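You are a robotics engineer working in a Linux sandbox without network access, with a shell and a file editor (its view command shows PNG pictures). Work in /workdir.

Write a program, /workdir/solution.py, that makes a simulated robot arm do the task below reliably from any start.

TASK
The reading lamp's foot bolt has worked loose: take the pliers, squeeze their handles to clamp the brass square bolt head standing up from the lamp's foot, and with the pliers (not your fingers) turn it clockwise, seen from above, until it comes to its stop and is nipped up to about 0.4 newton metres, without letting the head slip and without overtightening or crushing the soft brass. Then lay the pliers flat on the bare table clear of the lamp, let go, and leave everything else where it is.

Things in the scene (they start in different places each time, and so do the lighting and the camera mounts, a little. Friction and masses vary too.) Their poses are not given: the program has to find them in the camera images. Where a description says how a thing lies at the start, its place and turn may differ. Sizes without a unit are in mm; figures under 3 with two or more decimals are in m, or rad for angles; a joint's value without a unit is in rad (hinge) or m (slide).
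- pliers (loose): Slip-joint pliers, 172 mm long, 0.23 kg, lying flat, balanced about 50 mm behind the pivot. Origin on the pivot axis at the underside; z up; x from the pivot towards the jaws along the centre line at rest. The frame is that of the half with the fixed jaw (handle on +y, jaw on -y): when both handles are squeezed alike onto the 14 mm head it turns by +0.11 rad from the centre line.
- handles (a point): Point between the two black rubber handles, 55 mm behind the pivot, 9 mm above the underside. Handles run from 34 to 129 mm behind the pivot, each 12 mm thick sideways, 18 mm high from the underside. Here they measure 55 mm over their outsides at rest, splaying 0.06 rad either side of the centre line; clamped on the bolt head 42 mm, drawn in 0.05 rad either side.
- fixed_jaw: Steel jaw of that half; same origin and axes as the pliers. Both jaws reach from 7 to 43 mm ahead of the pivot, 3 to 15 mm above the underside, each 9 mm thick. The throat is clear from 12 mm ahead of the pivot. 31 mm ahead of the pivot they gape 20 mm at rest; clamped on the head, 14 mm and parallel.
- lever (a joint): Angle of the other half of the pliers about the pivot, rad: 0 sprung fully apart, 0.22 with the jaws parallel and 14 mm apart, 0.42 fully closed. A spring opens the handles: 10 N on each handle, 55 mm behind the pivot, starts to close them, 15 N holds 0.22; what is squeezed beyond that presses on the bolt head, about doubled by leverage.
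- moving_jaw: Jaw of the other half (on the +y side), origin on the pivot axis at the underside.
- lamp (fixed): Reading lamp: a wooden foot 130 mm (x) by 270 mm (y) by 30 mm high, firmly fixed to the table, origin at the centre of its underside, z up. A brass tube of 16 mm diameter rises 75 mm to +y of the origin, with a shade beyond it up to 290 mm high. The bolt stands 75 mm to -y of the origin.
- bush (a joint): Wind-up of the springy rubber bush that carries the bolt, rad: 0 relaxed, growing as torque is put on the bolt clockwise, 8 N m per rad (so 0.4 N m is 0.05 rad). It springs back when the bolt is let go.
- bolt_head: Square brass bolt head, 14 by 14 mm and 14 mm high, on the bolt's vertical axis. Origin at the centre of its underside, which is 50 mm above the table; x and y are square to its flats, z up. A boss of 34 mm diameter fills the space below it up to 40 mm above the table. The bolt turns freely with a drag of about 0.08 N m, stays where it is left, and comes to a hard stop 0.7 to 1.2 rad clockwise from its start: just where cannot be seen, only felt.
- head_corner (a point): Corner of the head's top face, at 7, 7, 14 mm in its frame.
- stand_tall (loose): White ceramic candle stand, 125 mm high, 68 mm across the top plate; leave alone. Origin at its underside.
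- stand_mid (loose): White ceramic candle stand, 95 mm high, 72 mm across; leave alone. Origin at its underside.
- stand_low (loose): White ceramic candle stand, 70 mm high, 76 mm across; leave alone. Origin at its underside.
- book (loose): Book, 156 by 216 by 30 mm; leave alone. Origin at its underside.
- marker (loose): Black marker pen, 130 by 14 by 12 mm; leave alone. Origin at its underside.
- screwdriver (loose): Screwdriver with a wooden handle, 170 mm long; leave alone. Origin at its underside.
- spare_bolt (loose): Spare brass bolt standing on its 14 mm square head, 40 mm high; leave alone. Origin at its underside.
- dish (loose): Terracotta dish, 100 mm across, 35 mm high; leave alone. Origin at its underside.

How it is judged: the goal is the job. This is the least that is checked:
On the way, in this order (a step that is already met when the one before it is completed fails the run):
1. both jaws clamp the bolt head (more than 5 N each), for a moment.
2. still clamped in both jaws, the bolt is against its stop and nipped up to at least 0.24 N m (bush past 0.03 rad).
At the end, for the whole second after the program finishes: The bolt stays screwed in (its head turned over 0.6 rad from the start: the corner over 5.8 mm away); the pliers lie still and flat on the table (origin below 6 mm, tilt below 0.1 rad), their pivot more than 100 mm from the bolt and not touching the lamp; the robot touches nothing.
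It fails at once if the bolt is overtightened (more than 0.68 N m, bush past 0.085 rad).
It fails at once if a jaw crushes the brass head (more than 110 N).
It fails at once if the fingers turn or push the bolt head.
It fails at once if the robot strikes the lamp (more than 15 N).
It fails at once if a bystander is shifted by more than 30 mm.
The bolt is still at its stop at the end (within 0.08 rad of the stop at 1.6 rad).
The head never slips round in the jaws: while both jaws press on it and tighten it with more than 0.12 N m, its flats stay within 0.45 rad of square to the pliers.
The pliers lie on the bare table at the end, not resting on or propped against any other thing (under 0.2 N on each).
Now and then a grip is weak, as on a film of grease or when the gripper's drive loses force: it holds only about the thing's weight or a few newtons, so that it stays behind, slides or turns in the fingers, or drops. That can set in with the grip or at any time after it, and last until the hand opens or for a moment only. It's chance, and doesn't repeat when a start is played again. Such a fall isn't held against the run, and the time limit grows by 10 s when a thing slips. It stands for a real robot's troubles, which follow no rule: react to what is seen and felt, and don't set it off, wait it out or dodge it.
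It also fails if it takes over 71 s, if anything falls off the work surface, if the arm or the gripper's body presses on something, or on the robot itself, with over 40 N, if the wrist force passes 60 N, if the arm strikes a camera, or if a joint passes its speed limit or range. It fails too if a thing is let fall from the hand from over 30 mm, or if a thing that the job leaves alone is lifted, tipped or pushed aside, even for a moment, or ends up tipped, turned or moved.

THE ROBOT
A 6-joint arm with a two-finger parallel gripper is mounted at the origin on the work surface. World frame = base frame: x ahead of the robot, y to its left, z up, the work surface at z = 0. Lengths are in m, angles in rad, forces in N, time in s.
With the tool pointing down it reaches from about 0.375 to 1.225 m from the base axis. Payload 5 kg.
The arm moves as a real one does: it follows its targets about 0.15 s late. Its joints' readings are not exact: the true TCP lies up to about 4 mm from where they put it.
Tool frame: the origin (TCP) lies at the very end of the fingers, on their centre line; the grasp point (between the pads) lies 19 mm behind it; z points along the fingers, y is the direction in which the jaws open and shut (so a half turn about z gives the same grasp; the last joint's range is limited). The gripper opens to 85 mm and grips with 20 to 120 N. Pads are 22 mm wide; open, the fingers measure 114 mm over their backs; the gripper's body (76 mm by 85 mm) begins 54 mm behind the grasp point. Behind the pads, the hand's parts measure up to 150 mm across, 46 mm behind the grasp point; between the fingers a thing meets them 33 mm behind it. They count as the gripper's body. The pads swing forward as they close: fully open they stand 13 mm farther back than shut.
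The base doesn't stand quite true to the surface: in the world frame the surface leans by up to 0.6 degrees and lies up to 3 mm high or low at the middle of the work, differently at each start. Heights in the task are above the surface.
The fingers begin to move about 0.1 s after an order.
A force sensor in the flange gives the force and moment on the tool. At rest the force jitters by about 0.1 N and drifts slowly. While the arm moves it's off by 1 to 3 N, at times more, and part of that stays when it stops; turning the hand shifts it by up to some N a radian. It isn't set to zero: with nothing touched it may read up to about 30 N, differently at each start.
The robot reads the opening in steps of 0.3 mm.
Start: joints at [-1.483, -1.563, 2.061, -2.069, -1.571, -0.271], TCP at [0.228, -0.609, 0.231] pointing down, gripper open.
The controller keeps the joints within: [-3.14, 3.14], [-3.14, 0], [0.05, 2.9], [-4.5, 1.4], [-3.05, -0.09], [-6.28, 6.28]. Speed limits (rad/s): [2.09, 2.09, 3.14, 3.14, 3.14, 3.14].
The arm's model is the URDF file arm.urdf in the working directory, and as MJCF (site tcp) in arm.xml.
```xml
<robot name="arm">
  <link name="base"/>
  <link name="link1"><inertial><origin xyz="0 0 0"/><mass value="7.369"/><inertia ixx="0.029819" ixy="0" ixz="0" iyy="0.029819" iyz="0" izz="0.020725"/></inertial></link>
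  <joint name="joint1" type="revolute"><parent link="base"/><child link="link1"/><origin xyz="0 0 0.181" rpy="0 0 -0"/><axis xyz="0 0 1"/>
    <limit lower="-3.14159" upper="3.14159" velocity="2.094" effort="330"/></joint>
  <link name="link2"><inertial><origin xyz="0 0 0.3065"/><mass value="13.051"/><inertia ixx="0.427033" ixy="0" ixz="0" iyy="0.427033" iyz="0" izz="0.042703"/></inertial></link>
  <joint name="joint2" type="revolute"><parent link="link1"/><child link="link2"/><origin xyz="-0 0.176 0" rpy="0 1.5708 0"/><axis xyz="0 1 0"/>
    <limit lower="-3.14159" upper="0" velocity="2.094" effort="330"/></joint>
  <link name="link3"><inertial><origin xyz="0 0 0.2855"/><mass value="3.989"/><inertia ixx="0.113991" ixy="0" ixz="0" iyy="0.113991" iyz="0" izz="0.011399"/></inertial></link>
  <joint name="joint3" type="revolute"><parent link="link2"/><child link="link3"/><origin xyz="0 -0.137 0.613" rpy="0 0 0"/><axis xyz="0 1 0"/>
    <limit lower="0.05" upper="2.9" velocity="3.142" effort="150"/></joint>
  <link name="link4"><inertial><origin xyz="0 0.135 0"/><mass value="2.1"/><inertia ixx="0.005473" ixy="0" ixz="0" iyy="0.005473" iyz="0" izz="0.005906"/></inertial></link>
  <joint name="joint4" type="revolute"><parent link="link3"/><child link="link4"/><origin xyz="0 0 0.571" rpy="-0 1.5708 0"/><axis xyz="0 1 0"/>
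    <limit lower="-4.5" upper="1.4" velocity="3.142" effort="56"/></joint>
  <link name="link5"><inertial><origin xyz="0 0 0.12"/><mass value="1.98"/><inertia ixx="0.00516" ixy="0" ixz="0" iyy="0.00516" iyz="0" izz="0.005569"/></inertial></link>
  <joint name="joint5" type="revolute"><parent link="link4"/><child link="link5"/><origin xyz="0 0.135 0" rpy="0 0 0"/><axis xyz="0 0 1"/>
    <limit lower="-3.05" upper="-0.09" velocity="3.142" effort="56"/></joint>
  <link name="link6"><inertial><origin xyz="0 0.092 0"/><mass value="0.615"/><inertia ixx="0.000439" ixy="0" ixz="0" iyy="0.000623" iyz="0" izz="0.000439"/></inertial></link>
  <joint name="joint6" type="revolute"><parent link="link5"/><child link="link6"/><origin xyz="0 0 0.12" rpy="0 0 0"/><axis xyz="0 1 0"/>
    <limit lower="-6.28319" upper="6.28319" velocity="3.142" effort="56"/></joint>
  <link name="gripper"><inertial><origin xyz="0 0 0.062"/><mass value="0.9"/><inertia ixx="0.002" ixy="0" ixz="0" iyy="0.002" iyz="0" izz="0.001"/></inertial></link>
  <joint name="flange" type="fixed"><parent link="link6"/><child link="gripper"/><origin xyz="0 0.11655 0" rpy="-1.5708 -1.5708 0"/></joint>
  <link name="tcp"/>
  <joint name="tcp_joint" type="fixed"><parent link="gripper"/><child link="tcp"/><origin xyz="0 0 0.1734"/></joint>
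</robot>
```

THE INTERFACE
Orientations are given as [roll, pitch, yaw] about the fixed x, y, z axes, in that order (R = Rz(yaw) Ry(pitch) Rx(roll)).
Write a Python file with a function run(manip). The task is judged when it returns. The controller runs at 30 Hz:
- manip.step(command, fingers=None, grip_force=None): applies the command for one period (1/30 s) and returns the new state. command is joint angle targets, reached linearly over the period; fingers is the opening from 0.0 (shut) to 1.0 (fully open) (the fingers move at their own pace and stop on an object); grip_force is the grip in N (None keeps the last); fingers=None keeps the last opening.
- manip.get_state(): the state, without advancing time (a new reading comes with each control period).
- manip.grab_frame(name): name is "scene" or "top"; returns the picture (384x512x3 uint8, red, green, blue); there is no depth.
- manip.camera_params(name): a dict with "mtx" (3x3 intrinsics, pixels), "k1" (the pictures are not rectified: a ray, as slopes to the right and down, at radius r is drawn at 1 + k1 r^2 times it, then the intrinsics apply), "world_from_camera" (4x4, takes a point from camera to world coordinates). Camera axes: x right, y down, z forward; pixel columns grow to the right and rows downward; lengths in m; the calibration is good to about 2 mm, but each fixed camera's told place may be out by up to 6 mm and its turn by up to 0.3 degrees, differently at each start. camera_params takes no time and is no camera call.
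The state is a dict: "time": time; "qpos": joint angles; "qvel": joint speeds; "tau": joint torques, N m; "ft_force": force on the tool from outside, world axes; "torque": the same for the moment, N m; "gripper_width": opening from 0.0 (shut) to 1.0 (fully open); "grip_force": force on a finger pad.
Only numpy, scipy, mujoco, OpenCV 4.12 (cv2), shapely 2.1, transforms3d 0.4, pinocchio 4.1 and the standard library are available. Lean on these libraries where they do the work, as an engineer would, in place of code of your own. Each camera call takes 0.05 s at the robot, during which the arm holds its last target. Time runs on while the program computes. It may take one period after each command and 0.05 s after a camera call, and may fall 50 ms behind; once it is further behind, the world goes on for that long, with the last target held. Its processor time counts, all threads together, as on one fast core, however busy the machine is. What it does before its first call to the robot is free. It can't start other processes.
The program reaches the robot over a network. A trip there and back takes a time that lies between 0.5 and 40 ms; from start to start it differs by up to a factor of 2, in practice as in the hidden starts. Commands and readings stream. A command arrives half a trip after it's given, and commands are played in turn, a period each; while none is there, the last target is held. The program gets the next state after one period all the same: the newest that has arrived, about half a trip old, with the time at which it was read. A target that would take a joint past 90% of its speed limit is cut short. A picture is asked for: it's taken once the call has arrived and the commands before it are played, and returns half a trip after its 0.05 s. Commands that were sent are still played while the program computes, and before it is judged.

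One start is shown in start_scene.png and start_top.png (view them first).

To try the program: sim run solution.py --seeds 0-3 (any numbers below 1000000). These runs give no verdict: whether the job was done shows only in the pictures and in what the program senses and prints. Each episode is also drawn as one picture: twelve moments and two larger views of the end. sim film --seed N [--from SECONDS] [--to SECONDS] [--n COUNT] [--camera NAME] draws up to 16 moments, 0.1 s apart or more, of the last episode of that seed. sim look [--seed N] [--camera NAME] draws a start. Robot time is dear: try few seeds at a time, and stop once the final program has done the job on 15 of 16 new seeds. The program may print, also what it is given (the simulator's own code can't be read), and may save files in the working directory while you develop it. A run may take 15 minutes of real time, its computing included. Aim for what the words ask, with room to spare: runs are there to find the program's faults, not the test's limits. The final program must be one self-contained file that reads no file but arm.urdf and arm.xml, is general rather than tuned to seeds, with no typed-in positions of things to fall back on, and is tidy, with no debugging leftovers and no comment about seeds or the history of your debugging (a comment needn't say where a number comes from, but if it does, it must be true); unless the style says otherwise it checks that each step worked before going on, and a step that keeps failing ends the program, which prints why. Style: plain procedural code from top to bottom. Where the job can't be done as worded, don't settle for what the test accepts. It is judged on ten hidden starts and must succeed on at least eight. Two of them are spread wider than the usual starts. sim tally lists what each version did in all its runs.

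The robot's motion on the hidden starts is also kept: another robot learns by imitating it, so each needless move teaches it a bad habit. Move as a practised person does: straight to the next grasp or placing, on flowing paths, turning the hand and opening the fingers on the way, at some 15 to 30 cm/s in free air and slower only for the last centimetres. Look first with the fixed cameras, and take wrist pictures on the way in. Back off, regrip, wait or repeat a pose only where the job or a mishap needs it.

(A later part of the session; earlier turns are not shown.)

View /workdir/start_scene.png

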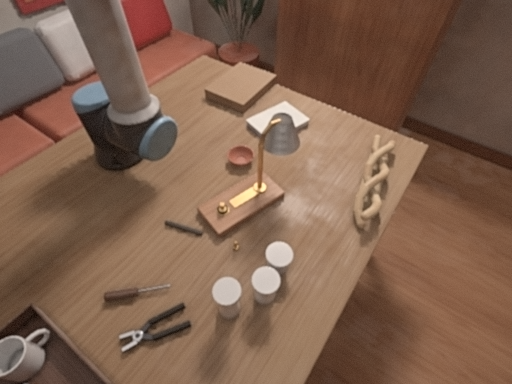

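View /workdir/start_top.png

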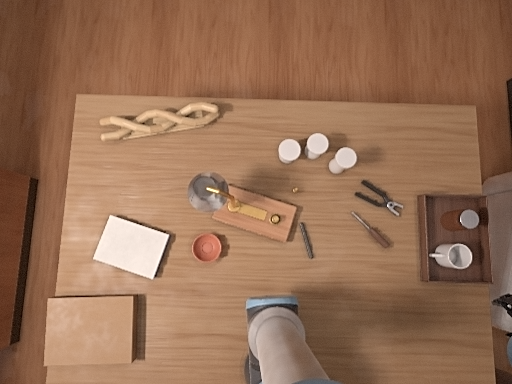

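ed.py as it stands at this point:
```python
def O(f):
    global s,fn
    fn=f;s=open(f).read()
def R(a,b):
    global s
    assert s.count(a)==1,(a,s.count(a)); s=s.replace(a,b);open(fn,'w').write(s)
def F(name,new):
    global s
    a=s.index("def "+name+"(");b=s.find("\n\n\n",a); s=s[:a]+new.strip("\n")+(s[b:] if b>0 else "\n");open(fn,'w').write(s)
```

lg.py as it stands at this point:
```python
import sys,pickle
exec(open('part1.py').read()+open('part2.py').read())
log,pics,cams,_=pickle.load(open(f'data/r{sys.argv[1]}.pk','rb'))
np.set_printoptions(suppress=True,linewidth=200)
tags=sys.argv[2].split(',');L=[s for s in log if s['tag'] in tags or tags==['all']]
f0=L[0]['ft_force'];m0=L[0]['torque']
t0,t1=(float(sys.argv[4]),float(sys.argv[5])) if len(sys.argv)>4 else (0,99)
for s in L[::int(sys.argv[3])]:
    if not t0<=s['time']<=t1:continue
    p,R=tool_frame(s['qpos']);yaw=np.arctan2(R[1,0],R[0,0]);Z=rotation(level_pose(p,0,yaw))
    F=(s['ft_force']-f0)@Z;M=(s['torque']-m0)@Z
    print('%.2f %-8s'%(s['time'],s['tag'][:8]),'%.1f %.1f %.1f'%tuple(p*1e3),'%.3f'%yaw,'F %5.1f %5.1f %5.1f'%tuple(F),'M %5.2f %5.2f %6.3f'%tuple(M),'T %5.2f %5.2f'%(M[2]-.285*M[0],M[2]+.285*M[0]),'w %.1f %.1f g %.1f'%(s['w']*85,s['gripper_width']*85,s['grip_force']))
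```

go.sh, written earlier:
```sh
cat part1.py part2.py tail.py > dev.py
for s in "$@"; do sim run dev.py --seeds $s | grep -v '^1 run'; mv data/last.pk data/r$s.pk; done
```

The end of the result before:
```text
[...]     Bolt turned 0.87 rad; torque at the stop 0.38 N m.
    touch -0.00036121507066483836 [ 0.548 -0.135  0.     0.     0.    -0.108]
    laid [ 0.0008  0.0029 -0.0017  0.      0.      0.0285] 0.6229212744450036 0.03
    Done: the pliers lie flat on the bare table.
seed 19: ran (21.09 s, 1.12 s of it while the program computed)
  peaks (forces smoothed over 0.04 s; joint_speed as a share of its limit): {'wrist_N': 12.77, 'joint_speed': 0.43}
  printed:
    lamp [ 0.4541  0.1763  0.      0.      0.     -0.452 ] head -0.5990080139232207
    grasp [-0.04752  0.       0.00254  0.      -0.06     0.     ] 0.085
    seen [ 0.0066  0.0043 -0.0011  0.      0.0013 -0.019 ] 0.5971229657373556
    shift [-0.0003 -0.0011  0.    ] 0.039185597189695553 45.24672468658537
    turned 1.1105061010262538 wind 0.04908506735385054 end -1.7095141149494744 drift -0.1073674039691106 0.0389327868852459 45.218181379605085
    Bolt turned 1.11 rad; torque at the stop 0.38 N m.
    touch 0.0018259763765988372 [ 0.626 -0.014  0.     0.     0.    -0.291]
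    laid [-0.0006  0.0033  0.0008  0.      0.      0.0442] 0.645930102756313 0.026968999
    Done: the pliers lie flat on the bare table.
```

```bash
cd /workdir; cat > wd.py <<'E'
import pickle,numpy as np
for sd in range(12,20):
    log=pickle.load(open(f'data/r{sd}.pk','rb'))[0];L=[s for s in log if s['tag']=='lay_down'][:16]
    t=np.array([s['time'] for s in log]);g=np.diff(t)
    print(sd,'Mz range in withdrawal %.3f'%np.ptp([s['torque'][2] for s in L]),'t0 %.2f'%t[0],[(log[i+1]['tag'],round(g[i],2).item()) for i in np.nonzero(g>.08)[0]])
E
python3 wd.py
python3 - <<'E'
from ed import *
O('tail.py')
R('''            st=manip.step(q,f,g);fr=sys._getframe(1)
''','''            fr=sys._getframe(1)
''')
R('''            log.append(''','''            f0=f
            if INJ:
                if fr.f_code.co_name==INJ[1] or C[0]>=INJ[2]:C[0]+=1
                k=C[0]-INJ[2]
                if k==0:print('INJECT',INJ,log[-1]['time'])
                if INJ[0]=='drop' and 0<=k<16:f=.85
                if INJ[0]=='weak' and k>=0 and not C[1]:
                    C[1]=f>.72;f=max(f,INJ[3]/85)
            st=manip.step(q,f,g)
            if INJ and INJ[0]=='drop' and 5<=k<30:st=dict(st,gripper_width=min(st['gripper_width'],f0))
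            log.append(''')
R("    log=[];pics=[]","    log=[];pics=[];C=[0,False]")
O('go.sh')
R("> dev.py\n","> dev.py; echo \"INJ=${INJ:-None}\" >> dev.py\n")
E
f(){ grep -v -e 'stroke \[(inf' -e 'lamp \[' -e printed; }
INJ="('drop','take_aim',45)" bash go.sh 12 | f; INJ="('drop','slide_on',35)" bash go.sh 15 | f; INJ="('weak','tighten',40,55)" bash go.sh 17 | f
```

```text
12 Mz range in withdrawal 0.038 t0 1.33 [('work_bolt', 0.24)]
13 Mz range in withdrawal 0.031 t0 1.39 [('work_bolt', 0.29)]
14 Mz range in withdrawal 0.026 t0 1.30 [('work_bolt', 0.32)]
15 Mz range in withdrawal 0.038 t0 1.39 [('work_bolt', 0.35)]
16 Mz range in withdrawal 0.022 t0 1.39 [('work_bolt', 0.31)]
17 Mz range in withdrawal 0.021 t0 1.36 [('work_bolt', 0.33)]
18 Mz range in withdrawal 0.050 t0 1.37 [('work_bolt', 0.3)]
19 Mz range in withdrawal 0.042 t0 1.31 [('work_bolt', 0.31)]
seed 12: ran (29.63 s, 2.52 s of it while the program computed)
  peaks (forces smoothed over 0.04 s; joint_speed as a share of its limit): {'wrist_N': 11.99, 'joint_speed': 0.32}
    pliers [ 0.4952 -0.1194 -0.0023  0.      0.      1.3553] 0.8128145337104797 0.757406114596664
    grasp [-0.04752  0.       0.00254  0.      -0.06     0.     ] 0.085
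    INJECT ('drop', 'take_aim', 45) 6.5917
    Mishap: the pliers slipped out of the fingers.
    pliers [ 0.6618 -0.0397  0.0057  0.      0.      0.8579] 0.7896477580070496 0.4934355189681646
    propped [ 0.6611 -0.0348  0.0285 -0.0742 -0.2298  0.9   ] 0.7543024521277465
    grasp [-0.0544   0.       0.00605  0.      -0.45     0.     ] 0.085
    seen [ 0.0017 -0.0007 -0.0032  0.      0.0033 -0.0081] 0.8096923419334178
    shift [-0.0006 -0.0011  0.0003] 0.0389327868852459 44.46466107736342
    turned 1.135633359603582 wind 0.053256805256334694 end -1.6518618600453172 drift -0.6940458277993441 0.038679976580796256 45.105826069484465
    Bolt turned 1.14 rad; torque at the stop 0.55 N m.
    touch 0.0034532608258852383 [ 0.587 -0.097  0.     0.     0.    -6.428]
    laid [-0.0018  0.0036  0.0005  0.      0.      0.0364] 0.6337692501691058 0.024999999
    Done: the pliers lie flat on the bare table.
seed 12 drawn, picture: /workdir/pics/film_42_12.png
seed 15: ran (34.49 s, 2.55 s of it while the program computed)
  peaks (forces smoothed over 0.04 s; joint_speed as a share of its limit): {'wrist_N': 7.95, 'joint_speed': 0.39}
    pliers [ 0.5005 -0.254  -0.0031  0.      0.      2.1042] 0.8287171721458435 0.7257146863753218
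    grasp [-0.04656  0.       0.00362  0.      -0.18     0.     ] 0.085
    seen [-0.001   0.0014 -0.0054 -0.      0.0033  0.0186] 0.7209236887819859
    INJECT ('drop', 'slide_on', 35) 9.05
    shift [-0.      0.      0.0002] 0.03311814988290398 0.0
    Taking a new bite: the jaws missed the bolt head.
    Mishap: the pliers slipped out of the fingers.
    pliers [0.6176 0.1768 0.008  0.     0.     1.0351] 0.6659274697303772 0.5205076848004986
    propped [ 0.6131  0.1783  0.0365  0.2031 -0.2712  1.0659] 0.7669203616477572
    grasp [-0.04656  0.       0.00362  0.      -0.18     0.     ] 0.085
    seen [ 0.0008  0.0005 -0.0018  0.      0.0117 -0.0154] 0.7455225054467085
    shift [-0.0004 -0.0015  0.    ] 0.04019683840749414 45.08344085683348
    turned 0.7303399812277158 wind 0.7295505743763275 end -1.435956257908766 drift 0.0 0.04019683840749414 45.204424884868786
    Bolt turned 0.73 rad; torque at the stop 0.36 N m.
    touch -0.00041315561713928077 [ 0.635  0.066  0.     0.     0.    -5.953]
    laid [-0.0021  0.0022 -0.0015  0.      0.      0.0159] 0.7973299408938181 0.024999999
    Done: the pliers lie flat on the bare table.
seed 15 drawn, picture: /workdir/pics/film_43_15.png
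seed 17: ran (37.48 s, 2.64 s of it while the program computed)
  peaks (forces smoothed over 0.04 s; joint_speed as a share of its limit): {'wrist_N': 13.46, 'joint_speed': 0.38}
    pliers [ 0.5915 -0.2579 -0.0056  0.      0.      0.5435] 0.7458385229110718 0.7185549647323348
    grasp [-0.048  0.     0.002  0.     0.     0.   ] 0.085
    seen [ 0.001   0.0034 -0.0029  0.     -0.0038 -0.0202] 0.7489128858038445
    shift [-0.0003 -0.0019  0.0001] 0.04019683840749414 45.34072580281645
    INJECT ('weak', 'tighten', 40, 55) 11.2167
    Mishap: the clamp gave way.
    touch -0.0031977597696772777 [ 0.446 -0.138  0.     0.     0.    -6.022]
    laid [-0.0031 -0.0089  0.0003  0.      0.     -0.0204] 0.08544062732821156 0.042968996
    pliers [ 0.5393 -0.0487  0.0033  0.      0.      0.1524] 0.6949450969696045 0.4321976654871451
    propped [ 0.5417 -0.044   0.0417 -0.0154 -0.3637  0.2006] 0.613915015381731
    grasp [-0.04752  0.       0.00254  0.      -0.06     0.     ] 0.085
    seen [ 0.0015  0.0024 -0.0033  0.      0.0035 -0.05  ] 0.7406701166298608
    shift [-0.0003 -0.0014  0.    ] 0.04019683840749414 44.8272005841136
    turned 0.7064659554913328 wind 0.05022757195917471 end -1.5575875184129193 drift 0.03937009987521052 0.0399440281030445 44.883141161408275
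    Bolt turned 1.06 rad; torque at the stop 0.39 N m.
    touch -0.0004268400177757049 [ 0.443 -0.161  0.     0.     0.    -6.729]
    laid [-0.0031  0.0003 -0.0012  0.      0.     -0.0191] 0.6265834414216994 0.027999999
    Done: the pliers lie flat on the bare table.
seed 17 drawn, picture: /workdir/pics/film_44_17.png
```

View /workdir/pics/film_44_17.png

```bash
cd /workdir; python3 lg.py 15 work_bolt,squeeze,tighten 4 20 40; python3 lg.py 12 work_bolt,squeeze,tighten 4 | tail -22; python3 lg.py 17 all 3 11 13
```

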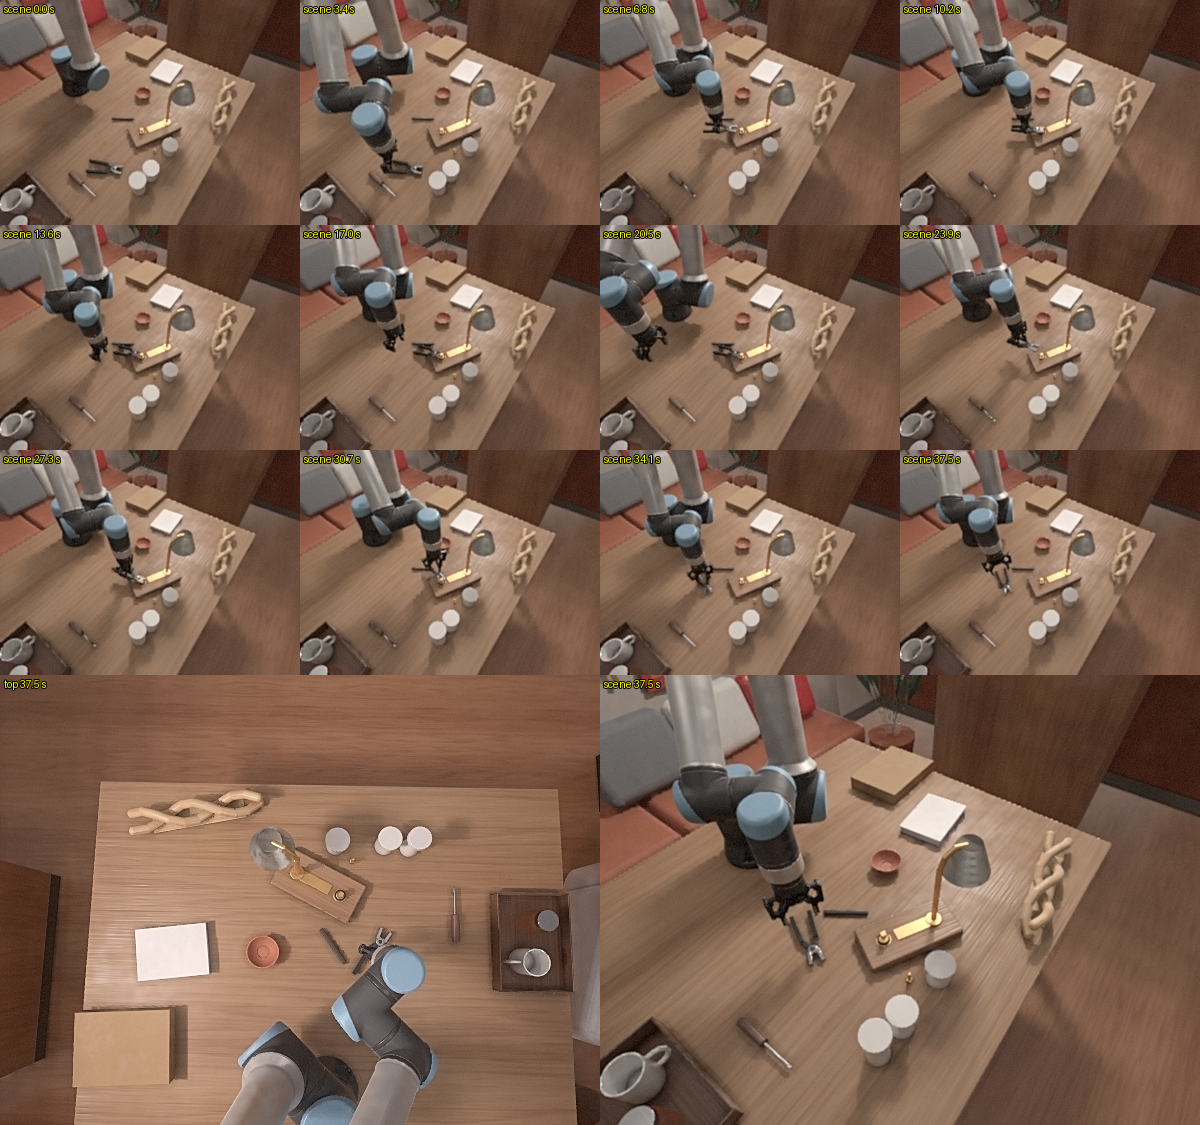

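```text
21.49 squeeze  591.5 142.6 53.8 -2.081 F   0.3   0.8  -0.9 M  0.13  0.02 -0.081 T -0.12 -0.04 w 52.5 52.6 g 10.3
21.62 squeeze  591.8 143.1 53.8 -2.081 F   1.0   1.5  -0.8 M  0.29 -0.10 -0.149 T -0.23 -0.07 w 49.2 52.3 g 10.4
21.76 squeeze  592.0 143.0 53.9 -2.081 F   1.5   3.7  -1.1 M  1.09 -0.28 -0.475 T -0.79 -0.17 w 46.0 49.3 g 13.4
21.89 squeeze  592.4 142.8 54.0 -2.081 F   3.0   5.4  -1.1 M  1.61 -0.80 -0.709 T -1.17 -0.25 w 42.7 46.3 g 20.9
22.02 squeeze  592.5 142.6 54.0 -2.081 F   2.9   4.4  -1.0 M  1.38 -0.71 -0.558 T -0.95 -0.16 w 39.5 46.0 g 20.7
22.16 squeeze  592.6 142.5 53.9 -2.081 F   3.8   4.2  -1.0 M  1.24 -0.94 -0.466 T -0.82 -0.11 w 36.2 45.5 g 25.0
22.29 squeeze  592.8 142.5 53.9 -2.081 F   1.6   2.6  -0.3 M  0.86 -0.29 -0.276 T -0.52 -0.03 w 33.0 41.5 g 33.3
22.43 squeeze  592.9 142.3 53.8 -2.081 F   3.3   2.0   0.2 M  0.72 -0.70 -0.169 T -0.37  0.04 w 33.0 40.7 g 41.5
22.56 squeeze  592.9 142.2 53.8 -2.081 F   2.7   1.2   0.5 M  0.60 -0.59 -0.081 T -0.25  0.09 w 33.0 40.2 g 45.1
22.69 tighten  593.0 142.1 53.8 -2.081 F   2.1   0.5   0.2 M  0.44 -0.38 -0.042 T -0.17  0.08 w 33.0 40.2 g 45.1
22.82 tighten  592.9 142.2 53.8 -2.083 F   1.1   0.4   0.3 M  0.34 -0.23  0.030 T -0.07  0.13 w 33.0 40.2 g 45.1
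22.96 tighten  591.7 142.8 53.8 -2.102 F   0.7   0.3   0.4 M  0.17 -0.10  0.134 T  0.09  0.18 w 33.0 40.2 g 45.1
23.09 tighten  590.0 143.8 53.8 -2.127 F   0.5   0.4   0.2 M  0.17 -0.05  0.115 T  0.07  0.16 w 33.0 40.2 g 45.1
23.23 tighten  588.4 144.8 53.8 -2.151 F   0.5   0.3  -0.3 M  0.09 -0.04  0.148 T  0.12  0.17 w 33.0 40.2 g 45.1
23.36 tighten  586.8 145.8 53.8 -2.176 F   0.6   0.0  -0.8 M  0.08 -0.03  0.125 T  0.10  0.15 w 33.0 40.2 g 45.1
23.49 tighten  585.3 146.9 53.8 -2.200 F   0.5   0.5  -0.2 M  0.03 -0.08  0.146 T  0.14  0.15 w 33.0 40.2 g 45.1
23.62 tighten  583.7 148.1 53.8 -2.227 F   1.4   0.4   0.3 M  0.00 -0.10  0.163 T  0.16  0.16 w 33.0 40.2 g 45.1
23.76 tighten  582.3 149.2 53.8 -2.250 F   1.3   0.4  -0.1 M -0.02 -0.11  0.183 T  0.19  0.18 w 33.0 40.2 g 45.1
23.89 tighten  580.9 150.3 53.8 -2.274 F   1.1   0.3  -0.2 M -0.03 -0.11  0.185 T  0.19  0.18 w 33.0 40.2 g 45.1
24.02 tighten  579.5 151.5 53.8 -2.298 F   1.1   0.3   0.1 M -0.07 -0.12  0.196 T  0.22  0.18 w 33.0 40.2 g 45.1
24.16 tighten  578.2 152.7 53.8 -2.321 F   1.0   0.5   0.2 M -0.06 -0.11  0.183 T  0.20  0.17 w 33.0 40.2 g 45.1
24.29 tighten  576.9 153.9 53.8 -2.344 F   1.4   0.2  -0.0 M -0.08 -0.10  0.160 T  0.18  0.14 w 33.0 40.2 g 45.1
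24.43 tighten  575.6 155.2 53.8 -2.368 F   1.0   0.2   0.2 M -0.10 -0.12  0.190 T  0.22  0.16 w 33.0 40.2 g 45.1
24.56 tighten  574.3 156.5 53.8 -2.391 F   0.7   0.6  -0.0 M -0.13 -0.10  0.179 T  0.22  0.14 w 33.0 40.2 g 45.1
24.69 tighten  573.1 157.8 53.8 -2.415 F   0.4   0.7   0.1 M -0.14 -0.12  0.204 T  0.24  0.16 w 33.0 40.2 g 45.1
24.82 tighten  571.9 159.1 53.8 -2.438 F   1.3   1.0  -0.4 M -0.13 -0.12  0.209 T  0.25  0.17 w 33.0 40.2 g 45.1
24.96 tighten  570.8 160.4 53.8 -2.460 F   1.1   1.3   0.3 M -0.16 -0.14  0.207 T  0.25  0.16 w 33.0 40.2 g 45.1
25.09 tighten  569.8 161.8 53.8 -2.482 F   0.8   1.1  -0.4 M -0.18 -0.14  0.199 T  0.25  0.15 w 33.0 40.2 g 45.1
25.23 tighten  568.7 163.1 53.8 -2.505 F   0.5   1.2   0.1 M -0.18 -0.14  0.214 T  0.27  0.16 w 33.0 40.2 g 45.1
25.36 tighten  567.7 164.4 53.8 -2.526 F   1.6   0.9  -0.0 M -0.20 -0.12  0.195 T  0.25  0.14 w 33.0 40.2 g 45.1
25.49 tighten  566.7 165.9 53.8 -2.548 F   1.1   1.6   0.4 M -0.20 -0.15  0.223 T  0.28  0.17 w 33.0 40.2 g 45.1
25.62 tighten  565.8 167.3 53.8 -2.571 F   1.4   1.0  -0.1 M -0.20 -0.13  0.202 T  0.26  0.14 w 33.0 40.2 g 45.1
25.76 tighten  564.9 168.7 53.9 -2.593 F   1.1   1.2  -0.1 M -0.20 -0.14  0.213 T  0.27  0.16 w 33.0 40.2 g 45.1
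25.89 tighten  564.0 170.2 53.9 -2.615 F   1.3   1.4  -0.0 M -0.24 -0.12  0.205 T  0.27  0.14 w 33.0 40.2 g 45.1
26.02 tighten  563.2 171.6 53.9 -2.636 F   1.0   1.1   0.4 M -0.22 -0.15  0.219 T  0.28  0.16 w 33.0 40.2 g 45.1
26.16 tighten  562.4 173.0 53.9 -2.657 F   0.8   1.7  -0.0 M -0.25 -0.13  0.219 T  0.29  0.15 w 33.0 40.2 g 45.1
26.29 tighten  561.6 174.5 53.9 -2.679 F   0.6   1.6   0.1 M -0.27 -0.14  0.229 T  0.30  0.15 w 33.0 40.2 g 45.1
26.43 tighten  560.9 175.9 53.9 -2.700 F   1.2   1.8   0.3 M -0.26 -0.16  0.198 T  0.27  0.12 w 33.0 40.2 g 45.1
26.56 tighten  560.2 177.4 53.9 -2.721 F   1.1   2.0   0.7 M -0.27 -0.16  0.232 T  0.31  0.15 w 33.0 40.2 g 45.1
26.69 tighten  559.6 178.8 53.9 -2.741 F   0.8   2.2   0.1 M -0.27 -0.16  0.236 T  0.31  0.16 w 33.0 40.2 g 45.1
26.82 tighten  559.0 180.3 53.9 -2.762 F   0.1   1.6   0.3 M -0.29 -0.16  0.236 T  0.32  0.15 w 33.0 40.2 g 45.1
26.96 tighten  558.4 181.6 53.9 -2.780 F   0.4   2.3  -0.0 M -0.23 -0.13  0.242 T  0.31  0.18 w 33.0 40.2 g 45.1
27.09 tighten  558.0 182.9 54.0 -2.799 F   1.1   2.6   0.0 M -0.05 -0.10  0.235 T  0.25  0.22 w 33.0 40.2 g 45.2
27.23 tighten  557.7 183.7 54.0 -2.810 F   0.4   3.1  -0.2 M  0.01 -0.06  0.244 T  0.24  0.25 w 33.0 40.2 g 45.2
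27.36 work_bol 557.6 183.8 54.0 -2.813 F   0.3   2.9  -0.2 M -0.00 -0.04  0.271 T  0.27  0.27 w 45.3 40.2 g 45.2
27.49 work_bol 557.6 183.9 53.9 -2.813 F   0.7   2.1  -0.4 M -0.43 -0.17  0.119 T  0.24 -0.00 w 49.4 45.8 g 15.9
20.89 tighten  619.8 -9.0 57.0 -2.697 F   1.8  -0.2  -0.7 M -0.45 -0.74 -0.166 T -0.04 -0.29 w 33.0 38.7 g 45.0
21.02 tighten  618.4 -6.0 57.0 -2.736 F   1.7  -0.6  -0.2 M -0.49 -0.76 -0.196 T -0.06 -0.34 w 33.0 38.7 g 45.0
21.16 tighten  617.1 -3.1 57.0 -2.773 F   1.8  -0.5  -0.1 M -0.56 -0.80 -0.162 T -0.00 -0.32 w 33.0 38.7 g 45.0
21.29 tighten  615.9 -0.1 57.0 -2.810 F   1.6  -0.3   0.0 M -0.54 -0.80 -0.217 T -0.06 -0.37 w 33.0 38.7 g 45.0
21.43 tighten  614.9 2.7 57.0 -2.847 F   1.4  -0.7   0.2 M -0.60 -0.76 -0.266 T -0.10 -0.44 w 33.0 38.7 g 44.9
21.56 tighten  614.1 5.4 57.0 -2.880 F   1.7  -0.3  -0.7 M -0.65 -0.83 -0.234 T -0.05 -0.42 w 33.0 38.7 g 44.9
21.69 tighten  613.3 8.3 57.0 -2.914 F   1.5   0.2   0.2 M -0.68 -0.83 -0.284 T -0.09 -0.48 w 33.0 38.7 g 44.9
21.82 tighten  612.7 11.0 57.0 -2.947 F   1.2  -0.2   0.2 M -0.73 -0.82 -0.315 T -0.11 -0.52 w 33.0 38.7 g 44.9
21.96 tighten  612.1 13.7 57.0 -2.980 F   0.6  -1.2   0.7 M -0.74 -0.85 -0.300 T -0.09 -0.51 w 33.0 38.7 g 44.9
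22.09 tighten  611.7 16.3 57.0 -3.011 F   0.7  -0.9  -0.3 M -0.75 -0.82 -0.373 T -0.16 -0.59 w 33.0 38.7 g 44.9
22.23 tighten  611.4 18.6 57.0 -3.039 F   0.9  -0.8   0.0 M -0.82 -0.84 -0.357 T -0.12 -0.59 w 33.0 38.7 g 44.9
22.36 tighten  611.1 21.1 57.0 -3.068 F   1.0  -0.8   0.2 M -0.82 -0.88 -0.374 T -0.14 -0.61 w 33.0 38.7 g 44.8
22.49 tighten  610.9 23.8 57.0 -3.100 F   1.1  -0.4  -0.1 M -0.90 -0.90 -0.361 T -0.10 -0.62 w 33.0 38.7 g 44.8
22.62 tighten  610.7 26.4 57.0 -3.130 F   1.1  -0.5  -0.2 M -0.89 -0.95 -0.401 T -0.15 -0.66 w 33.0 38.7 g 44.9
22.76 tighten  610.7 29.2 57.0 3.121 F   1.3  -0.7   0.1 M -0.91 -0.99 -0.450 T -0.19 -0.71 w 33.0 38.7 g 44.9
22.89 tighten  610.7 31.9 57.0 3.089 F   0.3  -0.6   0.3 M -0.93 -1.05 -0.439 T -0.17 -0.70 w 33.0 38.7 g 44.9
23.02 tighten  610.9 34.6 57.0 3.058 F   1.0  -0.8   0.5 M -0.94 -1.06 -0.474 T -0.21 -0.74 w 33.0 38.7 g 44.8
23.16 tighten  611.1 37.1 57.0 3.027 F   0.8   0.4  -0.3 M -0.71 -1.03 -0.585 T -0.38 -0.79 w 33.0 38.7 g 45.0
23.29 tighten  611.3 39.2 57.0 3.002 F  -0.3   1.1  -0.1 M -0.49 -1.02 -0.669 T -0.53 -0.81 w 33.0 38.7 g 45.1
23.43 work_bol 611.3 39.7 57.0 2.995 F  -0.2   1.2  -0.5 M -0.47 -0.91 -0.675 T -0.54 -0.81 w 42.9 38.7 g 45.1
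23.56 work_bol 611.6 39.6 57.3 2.996 F  -2.2  -2.1  -0.8 M -1.57 -0.63 -0.318 T  0.13 -0.77 w 47.7 43.7 g 15.2
23.69 work_bol 611.4 39.6 57.1 2.996 F  -1.9   0.1  -0.6 M -1.01 -0.62 -0.789 T -0.50 -1.08 w 52.5 48.5 g 10.8
11.05 tighten  507.8 -62.0 53.4 -2.794 F  -4.1   2.9  -1.0 M  0.04  0.30 -0.529 T -0.54 -0.52 w 33.0 40.2 g 45.2
11.15 tighten  507.1 -59.7 53.4 -2.824 F  -4.2   3.2  -1.3 M  0.03  0.33 -0.526 T -0.53 -0.52 w 33.0 40.2 g 45.2
11.25 tighten  506.4 -57.5 53.4 -2.853 F  -3.9   3.1  -0.9 M  0.02  0.33 -0.533 T -0.54 -0.53 w 55.0 40.2 g 45.2
11.35 tighten  505.9 -55.4 53.4 -2.881 F  -5.5   3.9  -1.7 M  0.01  0.59 -0.564 T -0.57 -0.56 w 55.0 41.7 g 25.0
11.45 work_bol 505.1 -53.3 53.2 -2.907 F  -1.8   3.3  -0.4 M -0.07 -0.36 -0.606 T -0.58 -0.63 w 55.0 54.6 g 0.2
11.55 work_bol 505.0 -52.4 53.3 -2.920 F  -2.5   3.0   0.3 M -0.00 -0.34 -0.609 T -0.61 -0.61 w 55.0 55.1 g 0.0
11.65 work_bol 505.0 -52.1 53.4 -2.924 F  -2.3   3.4   0.2 M  0.01 -0.34 -0.625 T -0.63 -0.62 w 55.0 55.1 g 0.0
11.75 lay_down 504.9 -52.0 53.4 -2.925 F  -2.3   3.3   0.1 M -0.02 -0.33 -0.611 T -0.60 -0.62 w 55.0 55.1 g 0.0
11.85 lay_down 504.5 -52.2 53.4 -2.925 F  -3.2   3.4   0.1 M -0.02 -0.25 -0.612 T -0.61 -0.62 w 55.0 55.1 g 0.0
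11.95 lay_down 500.5 -53.5 53.4 -2.920 F  -3.9   2.4   0.1 M -0.00 -0.20 -0.622 T -0.62 -0.62 w 55.0 55.1 g 0.0
12.05 lay_down 490.8 -56.6 53.4 -2.908 F  -3.2   3.4   0.9 M  0.01 -0.29 -0.592 T -0.60 -0.59 w 55.0 55.1 g 0.0
12.15 lay_down 479.0 -60.1 53.7 -2.894 F  -2.2   3.3  -0.2 M  0.02 -0.42 -0.632 T -0.64 -0.62 w 55.0 55.1 g 0.0
12.25 lay_down 471.2 -62.3 57.9 -2.885 F  -1.8   2.8  -1.0 M -0.01 -0.48 -0.609 T -0.61 -0.61 w 55.0 55.1 g 0.0
12.35 lay_down 468.6 -63.3 68.6 -2.882 F  -2.6   3.3  -0.6 M  0.02 -0.35 -0.604 T -0.61 -0.60 w 55.0 55.1 g 0.0
12.45 lay_down 467.3 -64.8 81.6 -2.881 F  -3.1   2.5  -0.2 M -0.03 -0.24 -0.623 T -0.62 -0.63 w 55.0 55.1 g 0.0
12.55 lay_down 463.0 -70.4 90.2 -2.881 F  -3.0   1.2   1.1 M -0.08 -0.17 -0.637 T -0.61 -0.66 w 55.0 55.1 g 0.0
12.65 lay_down 453.3 -82.5 93.2 -2.880 F  -2.6   2.4   0.8 M -0.09 -0.23 -0.626 T -0.60 -0.65 w 55.0 55.1 g 0.0
12.75 lay_down 439.8 -99.8 93.9 -2.880 F  -3.7   2.2   1.0 M  0.00 -0.30 -0.639 T -0.64 -0.64 w 55.0 55.1 g 0.0
12.85 lay_down 425.0 -118.5 94.0 -2.881 F  -3.3   2.7   1.0 M  0.04 -0.38 -0.615 T -0.63 -0.60 w 55.0 55.1 g 0.0
12.95 lay_down 412.4 -134.7 92.5 -2.881 F  -1.4   2.7   1.1 M  0.12 -0.46 -0.612 T -0.65 -0.58 w 55.0 55.1 g 0.0
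```

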